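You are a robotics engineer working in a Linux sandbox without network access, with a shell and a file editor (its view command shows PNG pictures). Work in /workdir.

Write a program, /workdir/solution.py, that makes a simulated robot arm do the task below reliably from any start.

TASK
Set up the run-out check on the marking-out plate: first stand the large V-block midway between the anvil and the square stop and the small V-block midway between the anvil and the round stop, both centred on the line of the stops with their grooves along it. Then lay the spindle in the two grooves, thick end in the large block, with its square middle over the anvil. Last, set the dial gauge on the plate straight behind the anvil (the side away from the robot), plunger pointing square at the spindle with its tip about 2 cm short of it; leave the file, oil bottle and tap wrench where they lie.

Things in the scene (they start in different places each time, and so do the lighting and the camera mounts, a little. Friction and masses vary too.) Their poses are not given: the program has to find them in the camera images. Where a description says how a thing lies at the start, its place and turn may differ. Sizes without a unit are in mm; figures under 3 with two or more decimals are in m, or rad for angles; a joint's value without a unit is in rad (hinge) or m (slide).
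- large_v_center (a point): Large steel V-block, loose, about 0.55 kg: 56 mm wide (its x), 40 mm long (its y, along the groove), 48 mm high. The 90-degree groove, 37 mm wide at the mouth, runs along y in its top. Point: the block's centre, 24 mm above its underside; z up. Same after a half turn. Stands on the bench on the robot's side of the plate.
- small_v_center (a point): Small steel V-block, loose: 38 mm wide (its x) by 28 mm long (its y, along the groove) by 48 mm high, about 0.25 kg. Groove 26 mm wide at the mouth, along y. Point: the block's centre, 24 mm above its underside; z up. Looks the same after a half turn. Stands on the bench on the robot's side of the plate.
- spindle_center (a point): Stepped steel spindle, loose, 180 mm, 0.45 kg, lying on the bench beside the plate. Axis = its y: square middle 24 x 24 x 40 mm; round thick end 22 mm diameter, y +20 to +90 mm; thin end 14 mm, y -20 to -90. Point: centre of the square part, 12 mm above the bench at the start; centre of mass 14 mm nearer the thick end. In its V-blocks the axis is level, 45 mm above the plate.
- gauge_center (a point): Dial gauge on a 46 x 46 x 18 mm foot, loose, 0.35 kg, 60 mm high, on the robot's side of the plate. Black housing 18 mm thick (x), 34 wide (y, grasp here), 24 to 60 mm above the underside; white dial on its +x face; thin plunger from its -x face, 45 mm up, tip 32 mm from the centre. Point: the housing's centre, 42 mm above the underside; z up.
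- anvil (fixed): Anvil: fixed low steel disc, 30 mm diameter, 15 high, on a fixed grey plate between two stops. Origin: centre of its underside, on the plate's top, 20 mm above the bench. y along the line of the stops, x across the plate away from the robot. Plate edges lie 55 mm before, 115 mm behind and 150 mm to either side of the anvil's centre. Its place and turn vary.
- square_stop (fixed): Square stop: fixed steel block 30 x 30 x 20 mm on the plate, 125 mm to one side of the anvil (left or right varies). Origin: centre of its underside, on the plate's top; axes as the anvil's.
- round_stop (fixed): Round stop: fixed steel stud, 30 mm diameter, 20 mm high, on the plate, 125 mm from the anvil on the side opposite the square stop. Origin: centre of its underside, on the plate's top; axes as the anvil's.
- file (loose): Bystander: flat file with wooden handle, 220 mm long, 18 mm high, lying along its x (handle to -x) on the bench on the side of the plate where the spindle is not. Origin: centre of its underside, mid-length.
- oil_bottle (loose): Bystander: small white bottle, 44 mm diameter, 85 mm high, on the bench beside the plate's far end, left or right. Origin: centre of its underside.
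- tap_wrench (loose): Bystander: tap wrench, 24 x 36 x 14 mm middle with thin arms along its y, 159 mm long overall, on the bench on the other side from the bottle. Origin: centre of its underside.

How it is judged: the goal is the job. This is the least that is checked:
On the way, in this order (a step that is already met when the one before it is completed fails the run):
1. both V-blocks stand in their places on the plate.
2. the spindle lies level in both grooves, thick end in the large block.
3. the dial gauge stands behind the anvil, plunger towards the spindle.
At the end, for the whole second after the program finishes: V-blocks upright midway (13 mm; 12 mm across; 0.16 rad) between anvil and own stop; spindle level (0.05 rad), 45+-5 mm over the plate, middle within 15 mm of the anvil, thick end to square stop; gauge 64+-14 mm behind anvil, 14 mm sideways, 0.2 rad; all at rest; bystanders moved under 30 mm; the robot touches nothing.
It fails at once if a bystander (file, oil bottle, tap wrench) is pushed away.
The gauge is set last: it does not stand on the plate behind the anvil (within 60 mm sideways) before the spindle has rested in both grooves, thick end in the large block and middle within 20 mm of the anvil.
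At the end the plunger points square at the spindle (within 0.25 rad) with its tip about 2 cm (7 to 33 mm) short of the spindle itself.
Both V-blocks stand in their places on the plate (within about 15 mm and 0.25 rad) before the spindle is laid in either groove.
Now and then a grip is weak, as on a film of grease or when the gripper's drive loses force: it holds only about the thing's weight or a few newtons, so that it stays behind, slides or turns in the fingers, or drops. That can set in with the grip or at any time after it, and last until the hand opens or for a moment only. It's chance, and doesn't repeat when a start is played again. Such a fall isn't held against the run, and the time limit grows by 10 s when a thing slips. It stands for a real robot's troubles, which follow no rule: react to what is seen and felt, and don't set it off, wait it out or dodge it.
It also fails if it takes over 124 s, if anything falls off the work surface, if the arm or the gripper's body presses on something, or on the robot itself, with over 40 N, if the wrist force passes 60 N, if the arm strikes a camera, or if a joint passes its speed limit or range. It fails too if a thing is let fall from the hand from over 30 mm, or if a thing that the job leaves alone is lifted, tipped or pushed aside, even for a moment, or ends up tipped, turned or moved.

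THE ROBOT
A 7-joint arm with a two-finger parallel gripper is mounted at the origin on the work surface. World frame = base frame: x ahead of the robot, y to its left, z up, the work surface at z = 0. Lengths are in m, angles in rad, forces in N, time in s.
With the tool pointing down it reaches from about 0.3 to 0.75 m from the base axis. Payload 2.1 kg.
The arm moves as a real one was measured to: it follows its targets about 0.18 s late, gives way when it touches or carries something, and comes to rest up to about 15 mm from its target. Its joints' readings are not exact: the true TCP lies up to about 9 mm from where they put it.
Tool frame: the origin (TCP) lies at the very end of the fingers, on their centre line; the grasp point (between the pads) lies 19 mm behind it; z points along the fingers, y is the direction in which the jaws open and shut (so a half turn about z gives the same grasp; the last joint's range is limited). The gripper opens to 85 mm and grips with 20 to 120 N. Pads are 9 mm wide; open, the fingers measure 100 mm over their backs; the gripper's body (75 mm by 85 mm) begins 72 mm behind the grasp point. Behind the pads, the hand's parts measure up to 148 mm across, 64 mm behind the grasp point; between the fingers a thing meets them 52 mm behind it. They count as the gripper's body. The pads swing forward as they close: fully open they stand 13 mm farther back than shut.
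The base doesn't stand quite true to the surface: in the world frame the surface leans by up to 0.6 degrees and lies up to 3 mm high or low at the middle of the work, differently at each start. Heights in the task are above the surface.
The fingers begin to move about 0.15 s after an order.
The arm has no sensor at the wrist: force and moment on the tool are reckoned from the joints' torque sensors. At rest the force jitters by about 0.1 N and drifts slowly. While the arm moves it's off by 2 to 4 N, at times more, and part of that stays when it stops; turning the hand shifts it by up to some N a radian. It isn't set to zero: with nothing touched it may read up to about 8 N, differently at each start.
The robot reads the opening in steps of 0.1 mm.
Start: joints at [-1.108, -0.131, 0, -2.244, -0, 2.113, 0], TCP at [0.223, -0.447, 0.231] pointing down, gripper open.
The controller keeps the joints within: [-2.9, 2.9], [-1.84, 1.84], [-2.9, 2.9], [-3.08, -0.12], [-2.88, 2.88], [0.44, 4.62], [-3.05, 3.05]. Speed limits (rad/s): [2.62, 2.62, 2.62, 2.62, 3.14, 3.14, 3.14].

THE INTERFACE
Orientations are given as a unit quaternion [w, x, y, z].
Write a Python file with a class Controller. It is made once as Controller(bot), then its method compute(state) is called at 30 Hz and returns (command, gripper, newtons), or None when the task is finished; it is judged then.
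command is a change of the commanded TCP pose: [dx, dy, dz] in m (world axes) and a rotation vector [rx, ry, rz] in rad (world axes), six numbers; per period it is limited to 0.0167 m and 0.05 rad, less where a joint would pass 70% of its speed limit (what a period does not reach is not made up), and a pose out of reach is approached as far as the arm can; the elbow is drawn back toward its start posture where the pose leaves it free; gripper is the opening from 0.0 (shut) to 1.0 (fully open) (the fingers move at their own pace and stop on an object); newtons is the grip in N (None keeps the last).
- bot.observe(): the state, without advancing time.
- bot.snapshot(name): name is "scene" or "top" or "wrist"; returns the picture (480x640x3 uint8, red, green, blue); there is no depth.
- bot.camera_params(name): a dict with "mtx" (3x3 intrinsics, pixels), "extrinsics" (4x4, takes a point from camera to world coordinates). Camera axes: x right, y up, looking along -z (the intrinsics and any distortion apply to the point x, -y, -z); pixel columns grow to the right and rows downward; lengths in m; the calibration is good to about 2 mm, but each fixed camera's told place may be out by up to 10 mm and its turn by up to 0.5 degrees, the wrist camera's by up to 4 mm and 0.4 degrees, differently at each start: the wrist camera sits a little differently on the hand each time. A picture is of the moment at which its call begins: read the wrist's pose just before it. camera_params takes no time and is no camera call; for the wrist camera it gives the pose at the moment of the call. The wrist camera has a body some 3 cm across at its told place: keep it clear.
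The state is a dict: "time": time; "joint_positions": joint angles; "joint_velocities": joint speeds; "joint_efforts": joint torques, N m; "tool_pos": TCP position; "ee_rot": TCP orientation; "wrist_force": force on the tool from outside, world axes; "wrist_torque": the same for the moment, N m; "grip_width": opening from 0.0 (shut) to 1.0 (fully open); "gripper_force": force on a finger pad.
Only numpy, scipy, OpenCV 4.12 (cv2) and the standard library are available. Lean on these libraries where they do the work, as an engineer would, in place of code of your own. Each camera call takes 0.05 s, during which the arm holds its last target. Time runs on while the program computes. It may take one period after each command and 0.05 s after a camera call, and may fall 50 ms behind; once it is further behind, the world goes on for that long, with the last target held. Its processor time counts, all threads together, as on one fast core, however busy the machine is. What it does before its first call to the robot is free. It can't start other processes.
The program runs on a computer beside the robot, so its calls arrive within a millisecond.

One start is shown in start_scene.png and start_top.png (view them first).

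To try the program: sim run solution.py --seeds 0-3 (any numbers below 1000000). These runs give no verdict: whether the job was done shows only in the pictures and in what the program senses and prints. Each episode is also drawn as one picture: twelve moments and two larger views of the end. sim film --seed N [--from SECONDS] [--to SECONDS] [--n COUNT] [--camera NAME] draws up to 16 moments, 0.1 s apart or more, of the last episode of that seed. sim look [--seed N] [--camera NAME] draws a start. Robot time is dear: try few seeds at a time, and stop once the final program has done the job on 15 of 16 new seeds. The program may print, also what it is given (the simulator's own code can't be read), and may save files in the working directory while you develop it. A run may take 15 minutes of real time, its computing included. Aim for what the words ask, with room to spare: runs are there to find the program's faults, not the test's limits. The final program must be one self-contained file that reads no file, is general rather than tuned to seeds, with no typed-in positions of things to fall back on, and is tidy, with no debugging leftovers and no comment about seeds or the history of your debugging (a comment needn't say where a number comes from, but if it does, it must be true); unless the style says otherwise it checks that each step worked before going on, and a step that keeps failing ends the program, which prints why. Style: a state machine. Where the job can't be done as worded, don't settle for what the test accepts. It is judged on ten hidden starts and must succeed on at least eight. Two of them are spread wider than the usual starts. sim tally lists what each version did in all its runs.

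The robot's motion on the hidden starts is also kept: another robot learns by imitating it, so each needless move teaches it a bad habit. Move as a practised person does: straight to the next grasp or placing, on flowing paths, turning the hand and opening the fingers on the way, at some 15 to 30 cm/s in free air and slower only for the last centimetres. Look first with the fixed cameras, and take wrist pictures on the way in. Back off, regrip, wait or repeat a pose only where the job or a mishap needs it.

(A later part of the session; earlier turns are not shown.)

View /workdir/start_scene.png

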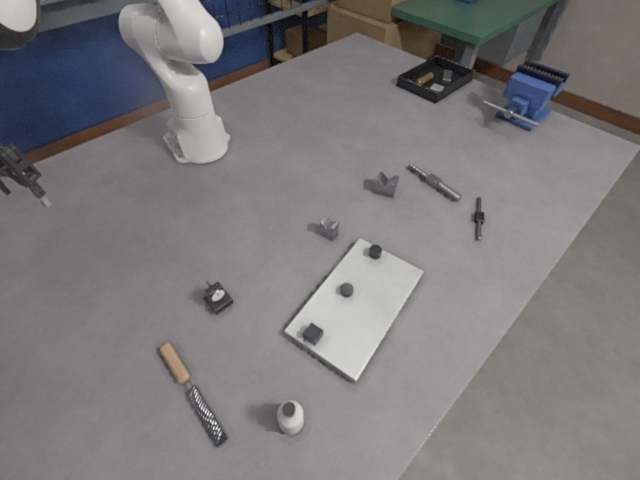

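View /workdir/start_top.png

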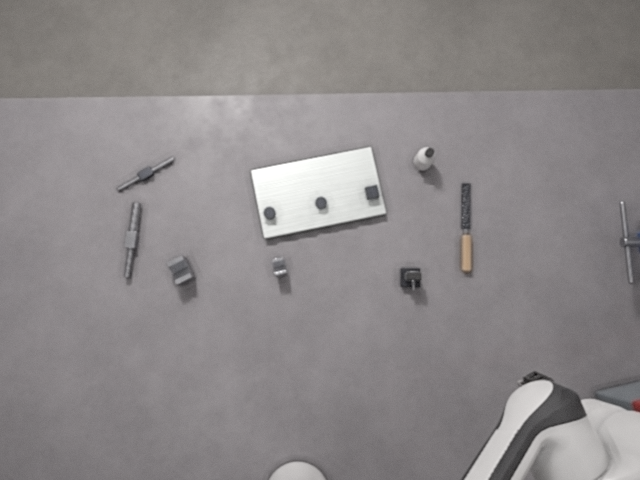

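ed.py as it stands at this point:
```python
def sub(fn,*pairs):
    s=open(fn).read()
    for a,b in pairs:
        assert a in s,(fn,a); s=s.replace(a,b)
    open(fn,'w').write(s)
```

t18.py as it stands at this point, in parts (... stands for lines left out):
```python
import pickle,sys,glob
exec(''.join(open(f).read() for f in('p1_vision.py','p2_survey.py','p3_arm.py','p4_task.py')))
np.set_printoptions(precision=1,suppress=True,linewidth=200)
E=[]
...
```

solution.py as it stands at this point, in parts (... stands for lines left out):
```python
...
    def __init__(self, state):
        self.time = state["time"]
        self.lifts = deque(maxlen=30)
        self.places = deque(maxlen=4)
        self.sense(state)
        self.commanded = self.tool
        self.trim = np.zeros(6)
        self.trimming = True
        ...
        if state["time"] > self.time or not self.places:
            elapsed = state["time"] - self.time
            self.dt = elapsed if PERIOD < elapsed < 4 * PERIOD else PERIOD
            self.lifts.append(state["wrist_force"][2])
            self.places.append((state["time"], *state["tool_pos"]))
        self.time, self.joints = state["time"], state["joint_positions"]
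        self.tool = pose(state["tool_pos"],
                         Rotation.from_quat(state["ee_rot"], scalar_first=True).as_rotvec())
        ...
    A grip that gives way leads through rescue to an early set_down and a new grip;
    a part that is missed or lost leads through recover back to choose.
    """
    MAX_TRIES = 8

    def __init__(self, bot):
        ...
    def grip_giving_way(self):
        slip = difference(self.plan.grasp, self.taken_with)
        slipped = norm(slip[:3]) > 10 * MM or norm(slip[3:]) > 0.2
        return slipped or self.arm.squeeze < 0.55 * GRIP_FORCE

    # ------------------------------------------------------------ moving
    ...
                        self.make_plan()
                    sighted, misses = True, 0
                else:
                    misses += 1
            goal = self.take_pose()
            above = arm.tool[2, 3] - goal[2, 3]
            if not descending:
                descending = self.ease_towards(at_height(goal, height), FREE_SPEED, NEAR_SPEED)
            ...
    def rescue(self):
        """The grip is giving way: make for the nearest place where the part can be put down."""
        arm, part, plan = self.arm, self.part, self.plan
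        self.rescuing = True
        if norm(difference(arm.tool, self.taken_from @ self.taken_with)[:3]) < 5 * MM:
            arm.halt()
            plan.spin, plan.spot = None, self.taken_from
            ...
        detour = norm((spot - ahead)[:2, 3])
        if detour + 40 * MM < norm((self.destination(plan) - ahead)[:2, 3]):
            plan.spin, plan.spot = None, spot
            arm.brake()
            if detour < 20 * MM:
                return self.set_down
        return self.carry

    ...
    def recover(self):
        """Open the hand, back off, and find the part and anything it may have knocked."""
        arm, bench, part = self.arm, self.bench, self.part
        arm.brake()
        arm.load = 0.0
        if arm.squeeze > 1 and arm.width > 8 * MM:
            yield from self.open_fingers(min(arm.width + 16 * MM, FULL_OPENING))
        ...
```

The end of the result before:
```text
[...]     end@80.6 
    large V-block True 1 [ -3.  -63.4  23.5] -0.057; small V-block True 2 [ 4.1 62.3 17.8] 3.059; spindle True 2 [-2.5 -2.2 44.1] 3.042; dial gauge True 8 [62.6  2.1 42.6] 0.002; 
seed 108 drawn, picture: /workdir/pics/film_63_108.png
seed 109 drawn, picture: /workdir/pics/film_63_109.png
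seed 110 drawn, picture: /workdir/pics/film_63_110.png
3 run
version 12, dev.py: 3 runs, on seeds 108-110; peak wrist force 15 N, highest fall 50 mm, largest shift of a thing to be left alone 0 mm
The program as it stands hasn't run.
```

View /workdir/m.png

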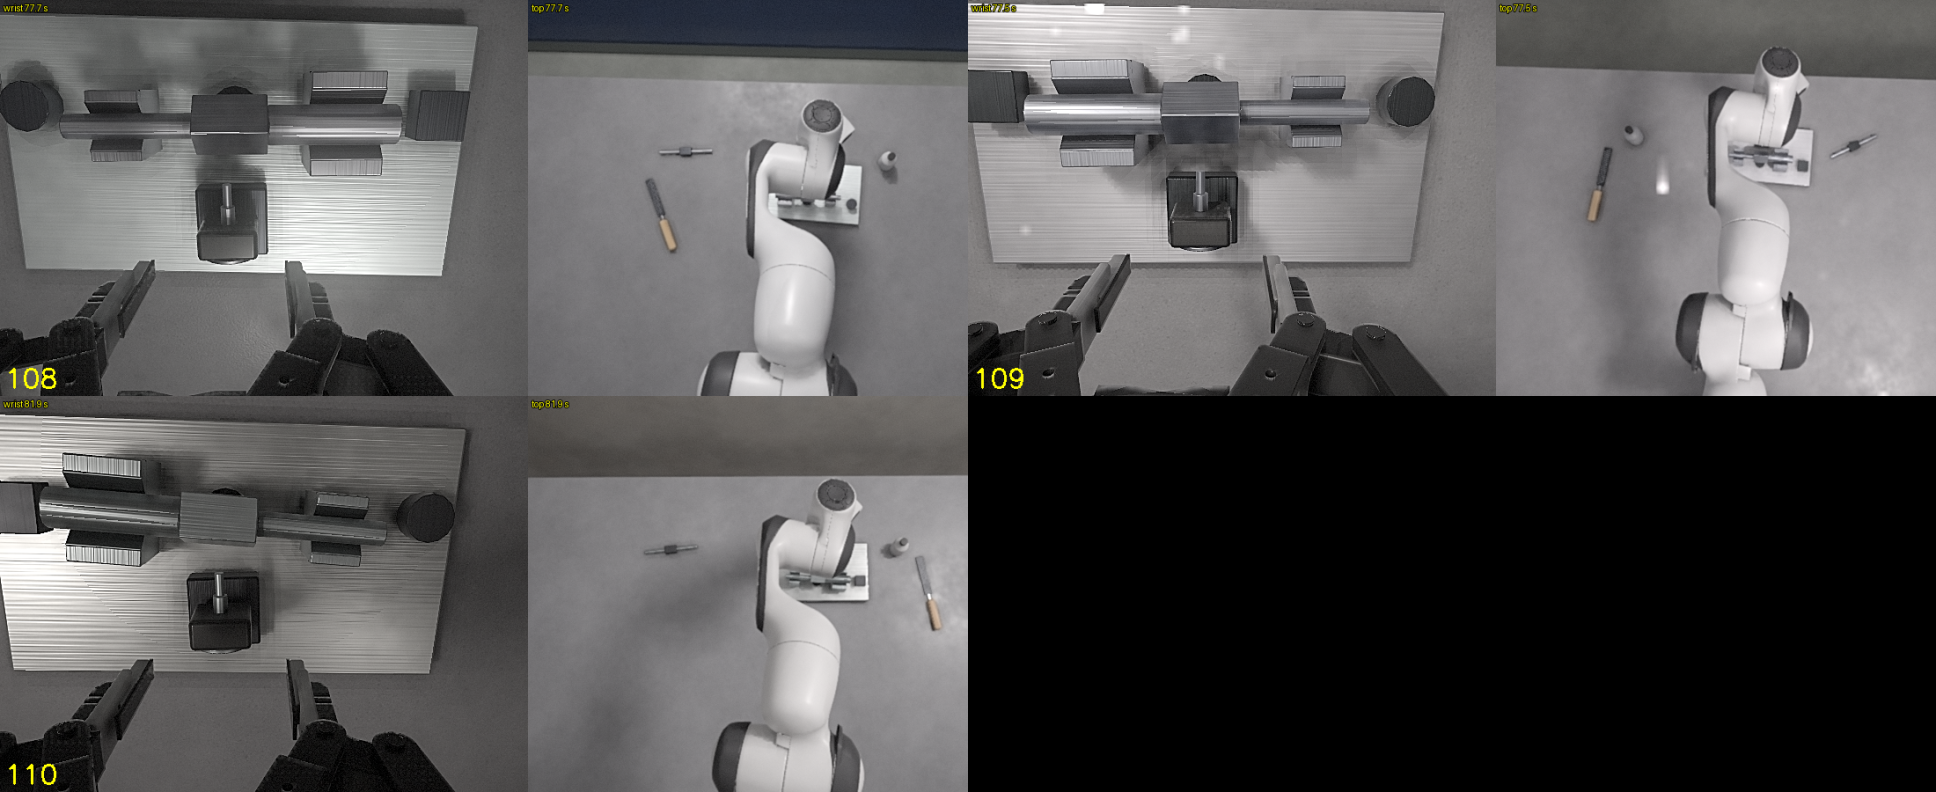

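```bash
cd /workdir; python3 show.py 108 n 26 31.5 | cut -c1-110; python3 show.py 108 l 28.3 28.8 2; echo; python3 show.py 110 n 10 13.5 | cut -c1-110;  python3 show.py 110 l 11.1 12 2; python3 show.py 110 l 32.1 32.5; python3 - <<'EOF'
import pickle
for f in ('run108','run109','run110'):
    log,_,_=pickle.load(open(f'data/{f}.pkl','rb'))
    print(f,[(round(b['st']['time'],1),b['state'],round(b['st']['grip_width']*85,1),round(b['st']['gripper_force'])) for a,b in zip(log,log[1:]) if a['state']=='grip' and b['state']!='grip' and b['part']=='dial gauge'])
EOF
python3 show.py 108 p 26 29; cp m.png m0.png; python3 show.py 110 p 39 56
```

View /workdir/m0.png

View /workdir/m.png

```text
26.53 part 32 P 0.97 [595.5 -85.8  72.1] yaw -0.020 up 0.00 tool [596.2 -71.7  69.9] [0.0, 0.0, 0.8, 0.0]
27.62 part 33 G 0.38 [ 434.5 -123.7   43.9] yaw -0.147 up 0.00 tool [ 516.6 -102.3  108.2] [0.0, 0.0, 0.8, 0.0
28.00 part 34 G 0.20 [ 432.6 -123.5   42.8] yaw -0.120 up 0.00 tool [ 476.  -115.8  109.8] [0.0, 0.0, 0.8, 0.0
28.35 part 35 G 0.27 [ 431.1 -123.6   41.3] yaw -0.054 up 0.00 tool [ 436.6 -130.   108.7] [0.0, 0.0, 0.8, 0.0
28.73 part 36 G 0.29 [ 431.  -125.8   42.1] yaw -0.122 up 0.00 tool [ 427.7 -132.   108.9] [0.0, 0.0, 0.8, 0.0
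29.62 hunt 37 G 1.04 [ 435.3 -121.9   50.4] yaw -0.437 up 0.00 tool [ 430.5 -133.4  163.6] [0.0, 0.0, 0.8, 0.0
31.04 part 38 G 1.14 [ 432.6 -122.3   50.5] yaw -0.497 up 0.00 tool [ 429.9 -133.3  161.9] [0.0, 0.0, 0.8, 0.0
31.39 part 39 G 1.17 [ 435.3 -123.6   48.4] yaw -0.505 up 0.00 tool [ 429.6 -132.7  157.8] [0.0, 0.0, 0.8, 0.0
28.32 reach [ 439.6 -129.1  108.7] lead [ 428.7 -133.7  108.4] trim [-1.6 -0.3 -0.4] F [ 1.1  1.4 -2.7] push 0.4 w 64.0 g 0 cpu 1
28.43 reach [ 430.8 -131.5  108.7] lead [ 428.7 -133.7  108.4] trim [-1.6 -0.5 -0.4] F [ 1.   0.7 -3. ] push 0.2 w 64.0 g 0 cpu 2
28.50 reach [ 428.2 -131.9  108.9] lead [ 428.7 -133.7  108.4] trim [-1.5 -0.7 -0.4] F [ 1.2  1.2 -3.1] push 0.1 w 64.0 g 0 cpu 0
28.57 reach [ 427.7 -132.   108.9] lead [ 428.7 -133.7  108.4] trim [-1.4 -0.8 -0.5] F [ 2.4  1.3 -3.4] push -0.2 w 64.0 g 0 cpu 0
28.63 reach [ 427.7 -132.   108.9] lead [ 428.7 -133.7  108.4] trim [-1.3 -1.  -0.5] F [ 2.1  1.6 -2.9] push 0.3 w 64.0 g 0 cpu 2
28.70 reach [ 427.7 -132.   108.9] lead [ 428.7 -133.7  108.4] trim [-1.2 -1.2 -0.6] F [ 1.8  1.7 -3.1] push -0.0 w 64.0 g 0 cpu 2

10.27 part 12 S 0.87 [442.1  -1.7  20.4] yaw 3.102 up 0.00 tool [440.5  -4.2  71.5] [0.0, 0.0, 0.32, 0.0]
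11.78 load 13 S 0.75 0.75 0.75 [ -1.1   0.5 -10.9] yaw 3.123 up 0.01 tool [440.5  -3.4  38.1] [0.0, 0.0, 0.32,
12.37 load 14 S 0.83 0.83 0.84 [ -1.7   0.  -10.3] yaw 3.093 up 0.01 tool [460.4  -7.3  68.2] [0.0, 0.0, 0.32,
13.38 part 15 S 0.86 [448.7  -3.1  22.3] yaw 3.099 up 0.00 tool [449.   -3.8  13. ] [0.0, 0.0, 0.32, 0.0]
11.12 grip [440.2  -0.9   9.5] lead [442.1  -1.7  10.4] trim [ 0.9 -0.4  2.6] F [-3.4 -2.8  0.1] push -0.3 w 42.2 g 0 cpu 0
11.18 grip [441.5  -1.   10.9] lead [442.1  -1.7  10.4] trim [ 0.9 -0.4  2.6] F [-3.6 -2.2 -1.5] push -1.9 w 36.3 g 63 cpu 0
11.25 carry [441.8  -1.1  11.3] lead [442.1  -1.7  22.4] trim [ 0.9 -0.5  2.5] F [-4.5 -1.9 -3. ] push -3.3 w 36.3 g 63 cpu 0
11.32 carry [441.7  -1.1  11.1] lead [442.1  -1.7  34.4] trim [ 1.  -0.5  2.4] F [-4.  -1.7 -2.9] push -3.0 w 36.3 g 63 cpu 1
11.38 carry [441.6  -1.2  11.1] lead [442.1  -1.7  46.4] trim [ 1.  -0.6  2.3] F [-4.2 -1.4 -3.2] push -3.3 w 36.3 g 63 cpu 2
11.45 carry [441.7  -1.3  11.2] lead [442.1  -1.7  58.4] trim [ 1.  -0.6  2.3] F [-3.7 -2.  -3.4] push -3.4 w 36.3 g 63 cpu 0
11.52 carry [441.5  -1.3  12. ] lead [442.1  -1.7  70.4] trim [ 1.1 -0.7  2.2] F [-3.7 -1.3 -4.3] push -4.3 w 36.3 g 63 cpu 0
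11.58 carry [441.   -1.6  14.6] lead [442.1  -1.7  78.1] trim [ 1.2 -0.7  2.1] F [-3.8 -1.3 -4.9] push -4.6 w 36.3 g 63 cpu 0
11.65 carry [440.6  -2.   19.7] lead [457.7  -5.4  78.1] trim [ 1.4 -0.7  2.1] F [-3.3 -2.4 -4.2] push -3.9 w 36.3 g 63 cpu 0
11.72 carry [440.4  -2.7  27.6] lead [473.3  -9.   78.1] trim [ 1.5 -0.6  2.1] F [-3.5 -1.9 -5. ] push -4.6 w 36.3 g 63 cpu 2
11.78 carry [440.5  -3.4  38.1] lead [488.9 -12.7  78.1] trim [ 1.7 -0.4  2.2] F [-3.8 -2.  -4.4] push -3.4 w 36.3 g 63 cpu 37
11.90 set_down [443.1  -4.   58.9] lead [459.8  -5.9  72.8] trim [ 1.8 -0.   2.3] F [-4.5 -1.8 -3.8] push -1.3 w 37.2 g 27 cpu 4
11.97 set_down [446.7  -4.4  69.3] lead [458.1  -5.6  65. ] trim [1.7 0.2 2.2] F [-5.2 -1.6 -4.8] push -1.9 w 36.1 g 69 cpu 2
32.12 grip [561.3 174.8  23.2] lead [561.7 174.5  22.5] trim [ 1.1 -0.5  1.9] F [-1.1  1.4  1.9] push 1.7 w 33.4 g 15 cpu 2
32.15 grip [561.6 175.1  23.7] lead [561.7 174.5  22.5] trim [ 1.1 -0.5  1.9] F [-0.9  5.8 -2.5] push -2.7 w 32.5 g 60 cpu 1
32.18 carry [561.5 175.1  23.6] lead [561.7 174.5  28.5] trim [ 1.1 -0.5  1.8] F [-1.6  6.  -3.3] push -3.5 w 32.5 g 60 cpu 4
32.22 carry [561.5 175.   23.5] lead [561.7 174.5  34.5] trim [ 1.1 -0.5  1.8] F [-2.3  5.8 -1. ] push -1.2 w 32.5 g 60 cpu 2
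32.25 carry [561.4 175.   23.4] lead [561.7 174.5  40.5] trim [ 1.1 -0.6  1.7] F [-2.2  6.1  0.9] push 0.7 w 32.5 g 61 cpu 0
32.28 carry [561.5 174.9  23.4] lead [561.7 174.5  46.5] trim [ 1.1 -0.6  1.7] F [-2.3  6.3  0.4] push 0.2 w 32.5 g 60 cpu 0
32.32 carry [561.6 174.8  23.5] lead [561.7 174.5  52.5] trim [ 1.2 -0.6  1.6] F [-2.4  6.   0.1] push 0.0 w 32.5 g 60 cpu 2
32.35 release [561.6 174.6  23.4] lead [561.6 174.6  23.4] trim [ 1.2 -0.6  1.6] F [-2.4  6.5  0. ] push -0.2 w 33.2 g 28 cpu 0
32.38 release [561.7 174.5  23.5] lead [561.6 174.6  23.4] trim [ 1.2 -0.6  1.6] F [-2.5  6.1 -2.3] push -2.5 w 33.3 g 22 cpu 0
32.42 release [561.9 174.3  23.7] lead [561.6 174.6  23.4] trim [ 1.2 -0.6  1.6] F [-2.6  5.9 -2.2] push -2.5 w 33.4 g 20 cpu 0
32.45 release [562.1 174.   23.9] lead [561.6 174.6  23.4] trim [ 1.2 -0.6  1.6] F [-2.1  5.7 -1.8] push -2.0 w 33.4 g 20 cpu 0
32.48 release [562.2 173.7  23.9] lead [561.6 174.6  23.4] trim [ 1.2 -0.6  1.6] F [-2.3  6.  -0.4] push -0.6 w 33.4 g 20 cpu 0
run108 [(33.1, 'carry', 31.9, 61), (41.5, 'carry', 42.1, 63), (43.1, 'carry', 40.5, 61), (46.5, 'carry', 42.2, 64), (60.5, 'carry', 30.7, 62), (71.3, 'carry', 32.1, 61)]
run109 [(30.9, 'carry', 32.2, 61), (39.8, 'recover', 47.9, 59), (46.1, 'recover', 0.0, 0), (51.9, 'carry', 43.6, 65), (59.6, 'carry', 43.2, 63), (70.9, 'carry', 31.9, 61)]
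run110 [(32.2, 'carry', 32.5, 60), (33.1, 'carry', 32.5, 61), (42.5, 'recover', 26.3, 54), (48.7, 'recover', 53.5, 58), (55.1, 'recover', 52.4, 57), (62.6, 'carry', 31.1, 60), (72.1, 'carry', 32.1, 61), (75.8, 'carry', 31.8, 62)]
```

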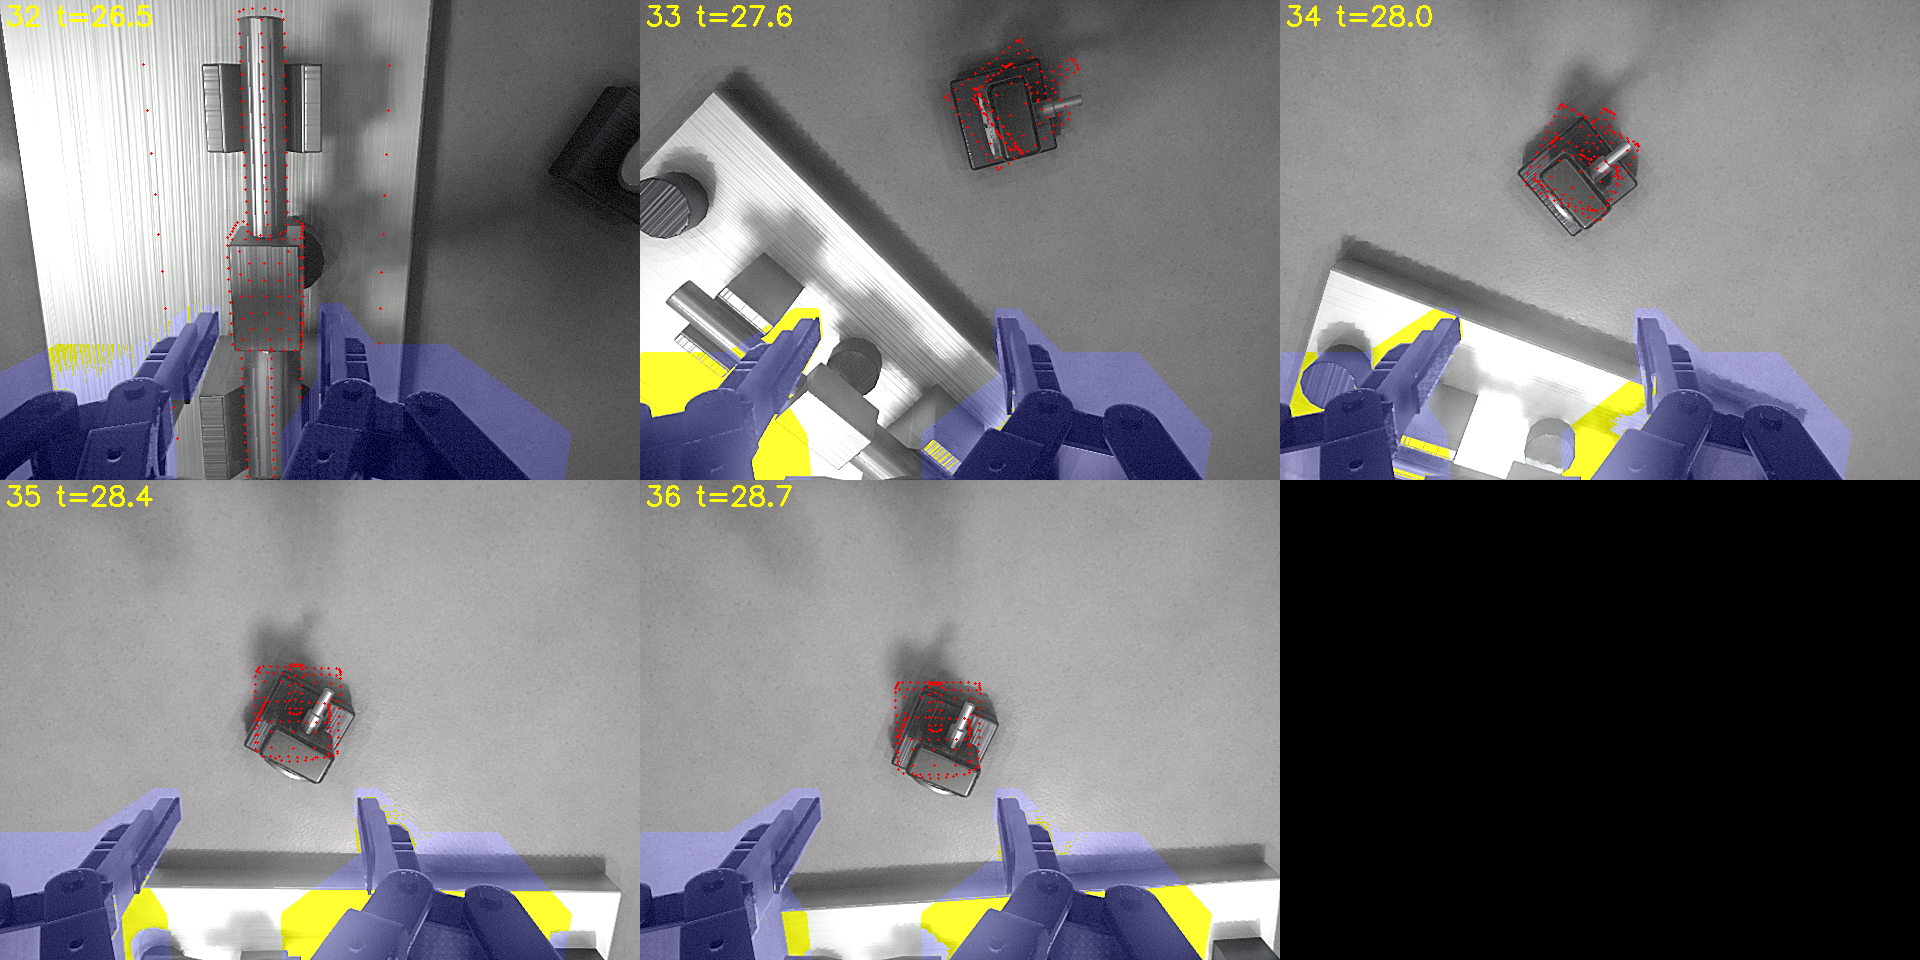

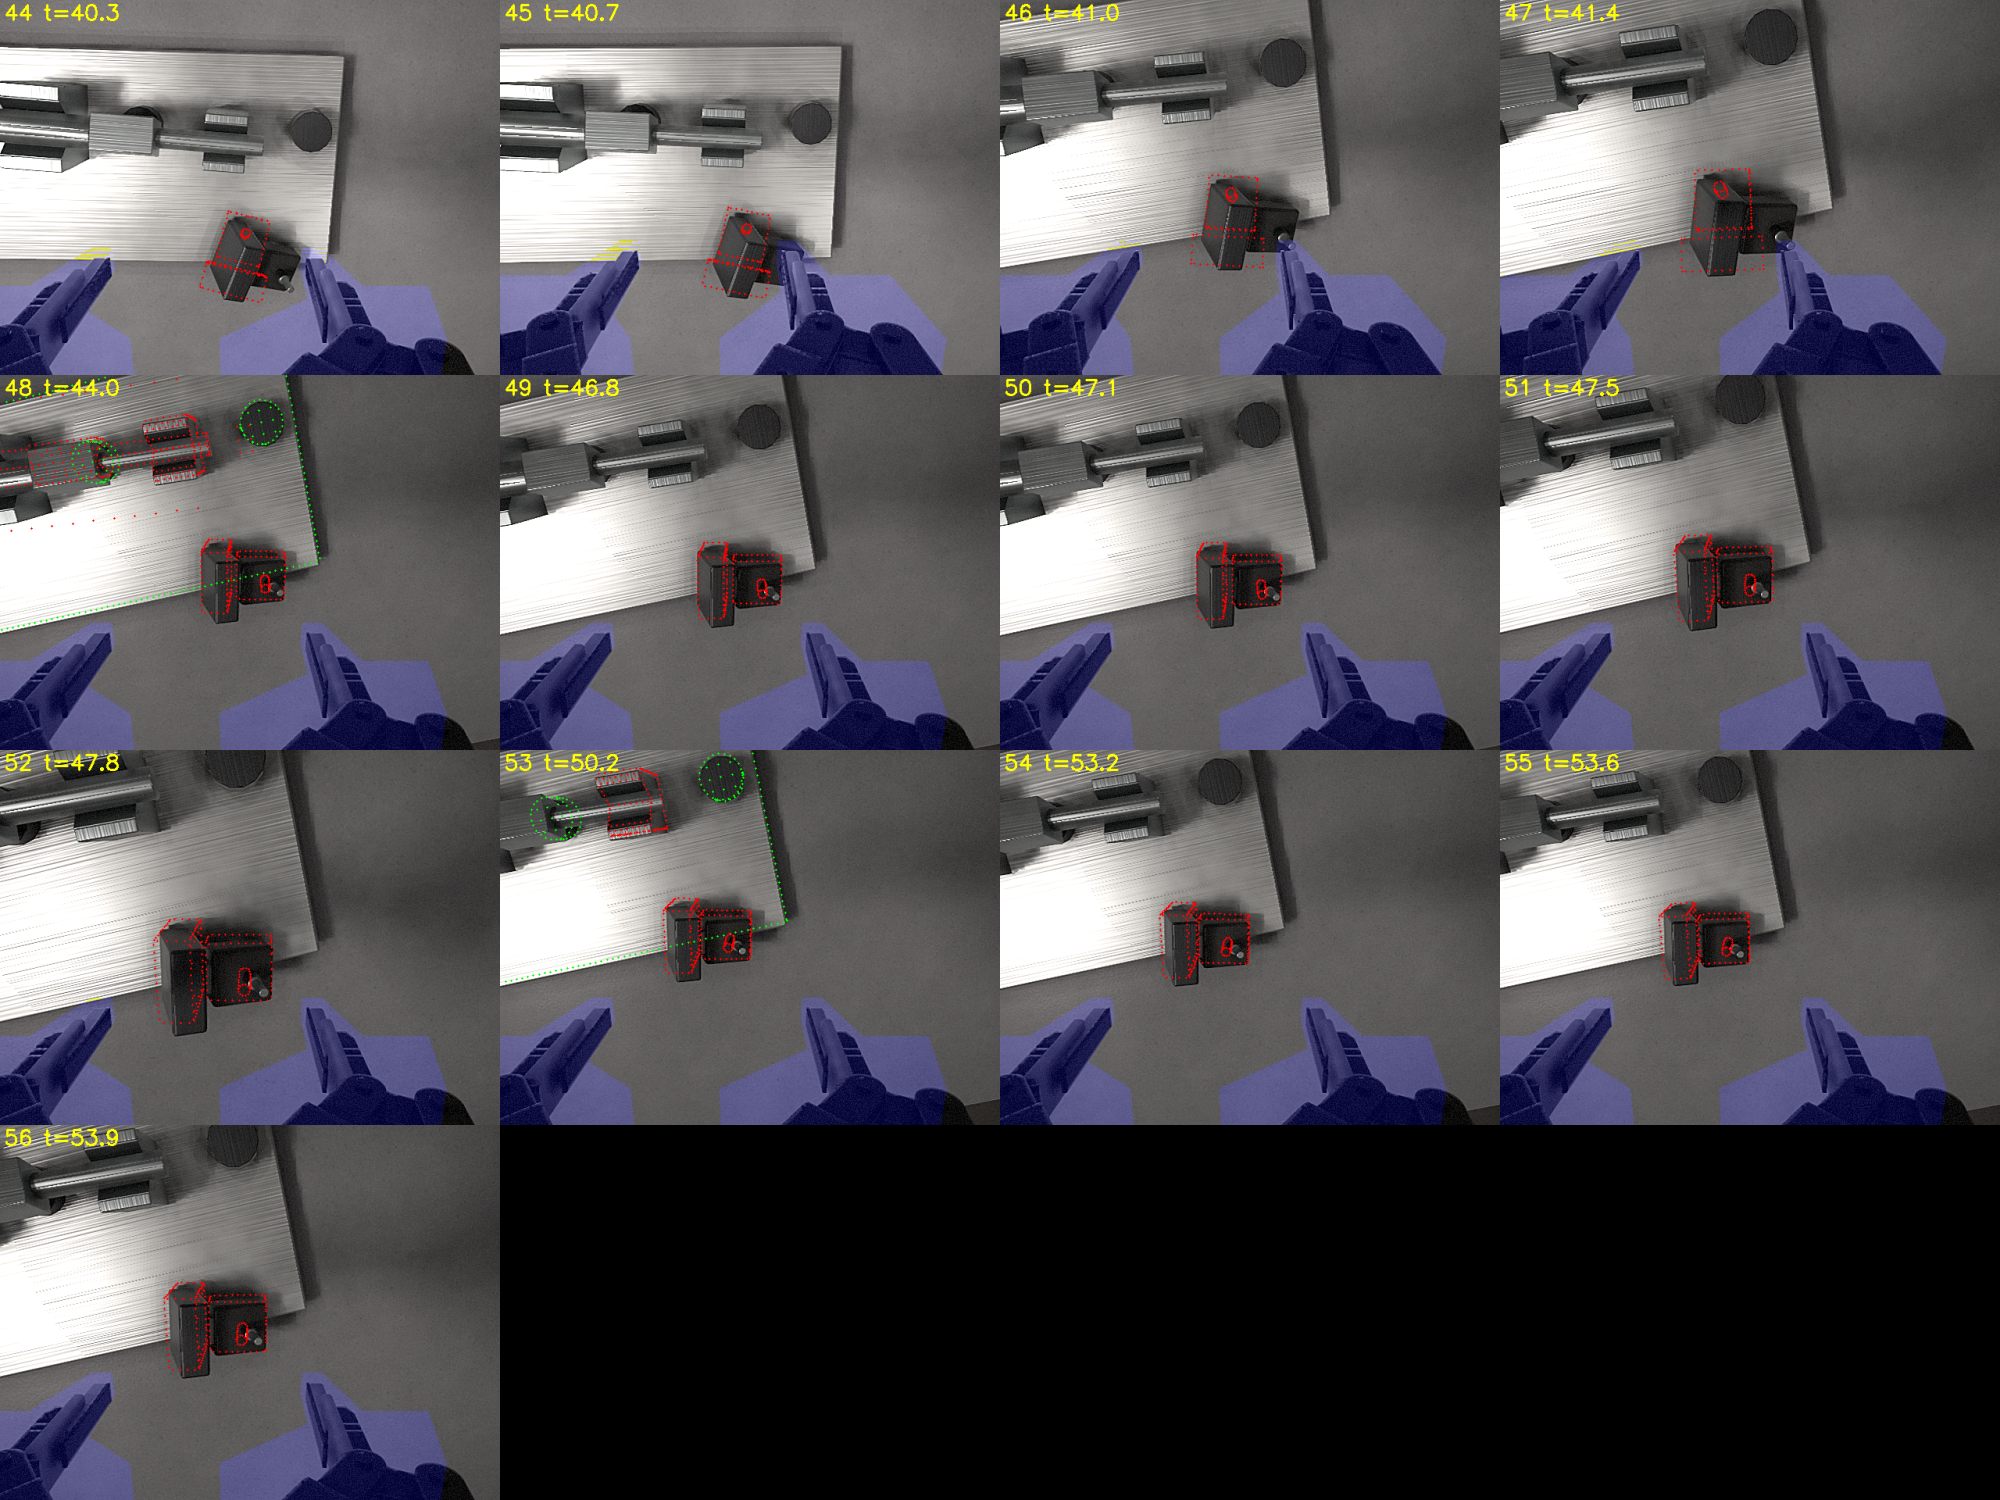

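```bash
cd /workdir; cat > e14.py <<'EOF'
from ed import sub
sub('p3_arm.py',("        self.places = deque(maxlen=4)\n","        self.places = deque(maxlen=4)\n        self.squeezes = deque(maxlen=3)\n"),
("""            self.lifts.append(state["wrist_force"][2])
""","""            self.lifts.append(state["wrist_force"][2])
            self.squeezes.append(state["gripper_force"])
"""))
sub('p4_task.py',("slipped or self.arm.squeeze < 0.55","slipped or max(self.arm.squeezes) < 0.55"),
("MAX_TRIES = 8","MAX_TRIES = 10"),
("""                else:
                    misses += 1
""","""                else:
                    part.seen_closely, misses = sighted, misses + 1
"""),
("""        self.rescuing = True
""","""        print(f"The grip on the {part.name} is giving way.")
        self.rescuing = True
"""),
("""        arm.brake()
        arm.load = 0.0
""","""        print(f"The {part.name} is not where it should be: looking for it.")
        arm.brake()
        arm.load = 0.0
"""))
EOF
python3 e14.py; cat p1_vision.py p2_survey.py p3_arm.py p4_task.py > solution.py; awk 'length>100{print FNR": "$0}' solution.py; wc -l solution.py; python3 - <<'EOF'
import re,collections,ast
s=open('/workdir/solution.py').read();t=ast.parse(s)
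names=set()
for n in ast.walk(t):
    if isinstance(n,(ast.FunctionDef,ast.ClassDef)): names.add(n.name)
    if isinstance(n,ast.Name) and isinstance(n.ctx,ast.Store): names.add(n.id)
    if isinstance(n,ast.Attribute) and isinstance(n.ctx,ast.Store): names.add(n.attr)
    if isinstance(n,ast.arg): names.add(n.arg)
print([n for n in names if len(re.findall(r'\b%s\b'%n,s))<2])
EOF
sed -n '/^# -* parts and plans/,/^class GiveUp/p' solution.py | head -120; sed -n '/the states/,$p' solution.py
```

```text
1548 solution.py
['compute', 'Controller']
# ---------------------------------------------------------------- parts and plans

GRIP_FORCE = 60.0
HALF_TURN = pose(rotvec=np.pi * UP)
BOTH_WAYS = np.eye(4), HALF_TURN
X_AXIS, Y_AXIS = np.eye(3)[:2]


@dataclass
class Hold:
    """A way to grip a part, in the part's frame (mm)."""
    centre: tuple
    jaws: np.ndarray        # the direction in which the jaws close
    width: float
    depth: float            # how far the fingertips reach past the centre

    def grasp(self, approach):
        tool = pose((self.centre + self.depth * approach) * MM)
        tool[:3, :3] = np.c_[np.cross(self.jaws, approach), self.jaws, approach]
        return tool


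@dataclass(eq=False)
class Part:
    name: str
    shape: Shape
    rest: float             # height of its origin above what it stands on
    weight: float           # in newtons
    holds: list             # the preferred one first
    lying: list             # turns that lay it on its other sides
    good_fit: float         # the least score that counts as seeing it
    reversible: bool = False            # it is the same after a half turn about z
    end_for_end: np.ndarray = None      # a turn that leaves it looking much the same
    where: np.ndarray = None
    confidence: float = 0.0             # how far the pictures favour that pose over its twin
    fallen: bool = False
    seen_closely: bool = False
    placed: bool = False
    tries: int = 0

    @property
    def is_rod(self):
        return self.shape in (SPINDLE, SPINDLE_ON_EDGE)

    def corners(self, where=None):
        return apply(self.where if where is None else where, self.shape.corners)

    def top(self):
        return self.corners()[:, 2].max()

    def resting(self, where, floor):
        """The pose lowered or raised until the part touches a floor."""
        return nudged(where, UP * (floor - self.corners(where)[:, 2].min()))

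    def lean(self):
        return np.arccos(np.clip(self.where[2, 2], -1, 1))

    def right_way_round(self, view, where):
        """A fitted pose or its twin, whichever all the pictures so far speak for."""
        if self.end_for_end is None or not (self.fallen or self.is_rod):
            return where
        twin = where @ self.end_for_end
        if self.turn_between(twin, self.where) < self.turn_between(where, self.where):
            where, twin = twin, where
        self.confidence += view.score(self.shape, where) - view.score(self.shape, twin)
        self.confidence += (thick_end_vote(view, where) if self.is_rod
                            else groove_end_vote(view, self.shape, where))
        where = where if self.confidence >= 0 else twin
        self.confidence = min(abs(self.confidence), 0.8)
        return where

    def turn_between(self, a, b):
        """How far apart two of the part's poses are in angle."""
        spins = BOTH_WAYS[:1 + self.reversible]
        return min(norm(difference(a @ spin, b)[3:]) for spin in spins)


def block_part(name, shape, weight, width, length, land):
    holds = [Hold((0, 0, 0), X_AXIS, width, 10), Hold((0, 0, 0), X_AXIS, width, 0),
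             Hold((0, 0, -5), Y_AXIS, length, 9), Hold((land, 0, 0), UP, 48, 7),
             Hold((-land, 0, 0), UP, 48, 7)]
    lying = [np.pi / 2 * X_AXIS, np.pi / 2 * Y_AXIS, np.pi * X_AXIS]
    return Part(name, shape, 24 * MM, weight, holds, lying, 0.45,
                reversible=True, end_for_end=pose(rotvec=np.pi * Y_AXIS))


def make_parts():
    """The four parts, in the order in which they are set up."""
    spindle_holds = [Hold((0, 13, 0), X_AXIS, 24, 5), Hold((0, -2, 0), X_AXIS, 24, 5)]
    gauge_holds = [Hold((0, 0, -4), Y_AXIS, 34, 10), Hold((0, 0, -33), X_AXIS, 46, 3),
                   Hold((0, 0, -12), UP, 60, 7)]
    gauge_lying = [1.65 * X_AXIS, -1.65 * X_AXIS, 1.57 * Y_AXIS, 1.83 * Y_AXIS, -1.37 * Y_AXIS]
    return [block_part("large V-block", LARGE_BLOCK, 5.4, 56, 40, 23),
            block_part("small V-block", SMALL_BLOCK, 2.5, 38, 28, 15),
            Part("spindle", SPINDLE, 12 * MM, 4.4, spindle_holds, [], 0.58, end_for_end=HALF_TURN),
            Part("dial gauge", GAUGE, 42 * MM, 3.4, gauge_holds, gauge_lying, 0.45)]


@dataclass
class Plan:
    """How one part is taken and where it is put."""
    grasp: np.ndarray       # the tool's pose in the part's frame
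    width: float
    opening: float
    spin: np.ndarray        # which way round it goes into its place, or else
    spot: np.ndarray        # the pose in which it is put on the bench for now
    penalty: float


def overlap(a, b, margin):
    """Whether two sets of points come within a margin of each other, seen from above."""
    def footprint(points):
        return cv2.convexHull((points[:, :2] / MM).astype(np.float32))
    grown = (a[:, None] + margin * np.array([X_AXIS, Y_AXIS, -X_AXIS, -Y_AXIS])).reshape(-1, 3)
    return cv2.intersectConvexConvex(footprint(grown), footprint(b))[0] > 0


def strain(tool):
    """Zero for a tool pose that the arm takes with ease, growing fast beyond that."""
    outward = tool[:2, 3] / norm(tool[:2, 3])
    # ------------------------------------------------------------ the states

    def survey(self):
        """Find the plate and the loose things in the fixed cameras."""
        self.wrist_error = camera_error(View(*self.wrist_picture(), **CLOSE_UP), self.arm.tool)
        for _ in range(3):
            missing = self.bench.read_survey(self.fixed_view("top"), self.fixed_view("scene"))
            yield
            if missing is None:
                return self.choose
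        raise GiveUp(f"the fixed cameras do not show the {missing}")

    def choose(self):
        """Take up the first part that is not in its place, or one that has fallen in its way."""
        bench = self.bench
        waiting = [part for part in bench.parts if not part.placed]
        if not waiting:
            return self.finish
        wanted = waiting[0]
        needed = wanted.corners(), wanted.corners(bench.place_of(wanted))
        in_the_way = [part for part in waiting[1:] if part.tries
                      and any(overlap(part.corners(), room, 5 * MM) for room in needed)]
        self.part, self.may_place = (in_the_way[-1], False) if in_the_way else (wanted, True)
        self.part.tries += 1
        if self.part.tries > self.MAX_TRIES:
            raise GiveUp(f"the {self.part.name} is not in its place after {self.MAX_TRIES} tries")
        self.make_plan()
        return self.reach

    def reach(self):
        """Bring the open hand over the part and down around it, looking on the way."""
        arm, part = self.arm, self.part
        fingers = np.vstack(hand_outline(self.plan.width)[0])
        height = max(self.bench.clear_height(part, arm.tool, self.take_pose(), fingers) + 5 * MM,
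                     part.top() + 45 * MM, 90 * MM)
        descending = sighted = (part.seen_closely and arm.tool[2, 3] < height
                                and self.lined_up(self.take_pose(), 20 * MM, 0.2))
        while not descending and not self.rise_to(height):
            yield
        misses, idle_force = 0, arm.lifts[-1]
        for _ in self.for_at_most(8):
            if descending or arm.tool[2, 3] > height - 20 * MM:
                arm.opening = self.plan.opening
            entry = part.top() + 4 * MM
            if self.picture_due(0.35) and arm.tool[2, 3] > entry and self.in_wrist_frame(part):
                before = part.where
                view = self.without_hand(View(*self.wrist_picture(), **CLOSE_UP))
                if self.bench.sight_part(view, part):
                    if not sighted or norm(difference(part.where, before)[3:]) > 0.3:
                        self.make_plan()
                    sighted, misses = True, 0
                else:
                    part.seen_closely, misses = sighted, misses + 1
            goal = self.take_pose()
            above = arm.tool[2, 3] - goal[2, 3]
            if not descending:
                descending = self.ease_towards(at_height(goal, height), FREE_SPEED, NEAR_SPEED)
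            elif sighted and arm.width > self.plan.width + 8 * MM and (
                    arm.lead[2] < entry - MM or self.lined_up(goal, 13 * MM, 0.15)):
                self.ease_towards(goal, NEAR_SPEED, 0.05)
                if above < 7 * MM and self.lined_up(goal, 3.5 * MM, 0.05):
                    return self.grip
            else:
                self.ease_towards(at_height(goal, entry if sighted else height), NEAR_SPEED, 0.05)
            blocked = arm.push_from_below() > 9 or arm.lifts[-1] > idle_force + 16
            if blocked and arm.tool[2, 3] < entry + 10 * MM:
                arm.halt()
                return self.grip if above < 7 * MM else self.recover
            if misses > 3:
                break
            yield
        return self.recover

    def grip(self):
        """Close the fingers and check that they have the part between them."""
        arm, widths = self.arm, deque([np.inf], maxlen=3)
        arm.opening = 0.0
        for elapsed in self.for_at_most(1.2):
            earlier = widths[-1] if arm.squeeze > 0.8 * GRIP_FORCE else widths[0]
            if elapsed > 0.28 and arm.squeeze > 1 and earlier - arm.width < 0.3 * MM:
                break
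            arm.trimming = arm.squeeze < 1
            widths.append(arm.width)
            yield
        arm.trimming = True
        excess = arm.width - self.plan.width
        if not -6 * MM < excess < (11 if self.part.shape is SPINDLE_ON_EDGE else 3) * MM:
            return self.recover
        if self.part.is_rod and excess < 2 * MM:
            self.part.shape = SPINDLE
        # Closing centres and squares the part; along the pads it stays where it was.
        offset = difference(inv(self.part.where) @ arm.tool, self.plan.grasp)[:3]
        jaws = self.plan.grasp[:3, 1]
        self.plan.grasp = nudged(self.plan.grasp, offset - jaws * (offset @ jaws))
        self.taken_from, self.taken_with = arm.tool @ inv(self.plan.grasp), self.plan.grasp
        self.last_picture, self.rescuing, arm.load = arm.time, False, self.part.weight
        return self.carry

    def carry(self):
        """Lift the part just clear of everything on the way and take it over its place."""
        arm, part = self.arm, self.part
        load = apply(inv(self.plan.grasp), part.shape.corners)
        ends = self.taken_from @ self.plan.grasp, self.put_pose()
        height = max(self.bench.clear_height(part, arm.tool, self.put_pose(), load),
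                     *(end[2, 3] + 30 * MM for end in ends))
        risen = False
        while not self.load_lost():
            self.watch_load()
            if not self.rescuing and self.grip_giving_way():
                return self.rescue
            if not risen:
                risen = self.rise_to(height)
            elif self.ease_towards(at_height(self.put_pose(), height), CARRY_SPEED, 0.1):
                return self.set_down
            yield
        return self.recover

    def rescue(self):
        """The grip is giving way: make for the nearest place where the part can be put down."""
        arm, part, plan = self.arm, self.part, self.plan
        print(f"The grip on the {part.name} is giving way.")
        self.rescuing = True
        if norm(difference(arm.tool, self.taken_from @ self.taken_with)[:3]) < 5 * MM:
            arm.halt()
            plan.spin, plan.spot = None, self.taken_from
            return self.release
        ahead = to_pose(arm.path.at(arm.time)) @ inv(plan.grasp)
        spots = [self.taken_from, *self.bench.free_spots(part, ahead)]
        spot = min(spots, key=lambda where: norm((where - ahead)[:2, 3]))
        detour = norm((spot - ahead)[:2, 3])
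        if detour + 40 * MM < norm((self.destination(plan) - ahead)[:2, 3]):
            plan.spin, plan.spot = None, spot
            arm.brake()
            if detour < 20 * MM:
                return self.set_down
        return self.carry

    def set_down(self):
        """Lower the part until it is felt to rest."""
        arm, lined_up = self.arm, False
        for elapsed in self.for_at_most(7):
            if self.load_lost():
                return self.recover
            goal = self.put_pose()
            above = arm.tool[2, 3] - goal[2, 3]
            if above < -13 * MM or arm.push_from_below() > (3.5 if above < 7 * MM else 8):
                break
            if above > 12 * MM:
                self.watch_load()
            lined_up = lined_up or elapsed > 2.5 or self.lined_up(goal, 12 * MM, 0.12)
            if lined_up:
                gap = arm.lead[2] - goal[2, 3]
                arm.head_for(nudged(goal, -17 * MM * UP), np.clip(4 * gap, TOUCH_SPEED, NEAR_SPEED))
            else:
                self.ease_towards(nudged(goal, 28 * MM * UP), NEAR_SPEED, 0.05)
            yield
        arm.halt()
        return self.release

    def release(self):
        """Open the fingers, start to rise, and check how the part stands."""
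        arm, part, plan = self.arm, self.part, self.plan
        part.where = arm.tool @ inv(plan.grasp)
        yield from self.open_fingers(max(plan.opening - 6 * MM, plan.width + 14 * MM))
        if plan.spot is None:
            while not self.rise_to(part.top() + 25 * MM):
                yield
        else:
            for _ in self.for_at_most(0.15):
                yield
            part.where = nudged(plan.spot, np.r_[(part.where - plan.spot)[:2, 3], 0])
        if not self.bench.sight_part(View(*self.wrist_picture(), **CLOSE_UP), part, may_tilt=True):
            return self.recover
        part.placed = self.may_place and self.bench.in_place(part)
        return self.choose

    def recover(self):
        """Open the hand, back off, and find the part and anything it may have knocked."""
        arm, bench, part = self.arm, self.bench, self.part
        print(f"The {part.name} is not where it should be: looking for it.")
        arm.brake()
        arm.load = 0.0
        if arm.squeeze > 1 and arm.width > 8 * MM:
            yield from self.open_fingers(min(arm.width + 16 * MM, FULL_OPENING))
        # Heights to look from, each with how sure of a find it must be.
        looks = [(0.16, 1.3), (0.27, 1.1)]
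        if part.where is self.taken_from:       # it has most likely just stayed behind
            looks.insert(0, (0.09, None))
            part.seen_closely = False
        for height, sure in looks:
            while not self.rise_to(height):
                yield
            arm.opening = FULL_OPENING
            over = to_pose(np.r_[part.where[:2, 3], height, 0, 0, arm.lead[5]])
            for _ in self.for_at_most(4):
                if (self.ease_towards(over, FREE_SPEED, NEAR_SPEED) and arm.speed < 0.04
                        and arm.tool[2, 3] > height - 12 * MM and self.lined_up(over, 0.02, 0.1)
                        and arm.width > 0.9 * FULL_OPENING):
                    break
                yield
            picture = self.wrist_picture()
            view = self.without_hand(View(*picture, **SEARCHING))
            found = self.find_all(picture, view, sure) if sure else bench.sight_part(view, part)
            yield
            if found:
                return self.choose
        raise GiveUp(f"the {part.name} is nowhere to be seen")

    def find_all(self, picture, view, sure):
        """Find the lost part, and any placed one that it has knocked out of its place."""
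        bench, lost = self.bench, [self.part]
        strong = self.without_hand(View(*picture, **STRONG_EDGES))
        bench.sight_plate(strong)
        for other in bench.parts:
            if other is self.part:
                continue
            if view.in_sight(other.corners()).mean() < 0.7 or bench.sight_part(view, other):
                strong.cover(other.corners(), 3)
            elif other.placed:
                lost.append(other)
        spots = bench.stray_spots(strong)
        found = [bench.find_fallen(view, spots, part, sure) for part in lost]
        for part in bench.parts:
            part.placed = (part.placed or part is self.part and found[0]) and bench.in_place(part)
        return found[0]

    def finish(self):
        """Take the hand clear of the finished set-up."""
        arm, height = self.arm, self.bench.gauge.top() + 40 * MM
        for _ in self.for_at_most(3):
            if self.rise_to(height) and arm.tool[2, 3] > height - 8 * MM and arm.speed < 0.03:
                break
            yield
        print("The run-out check is set up.")
```

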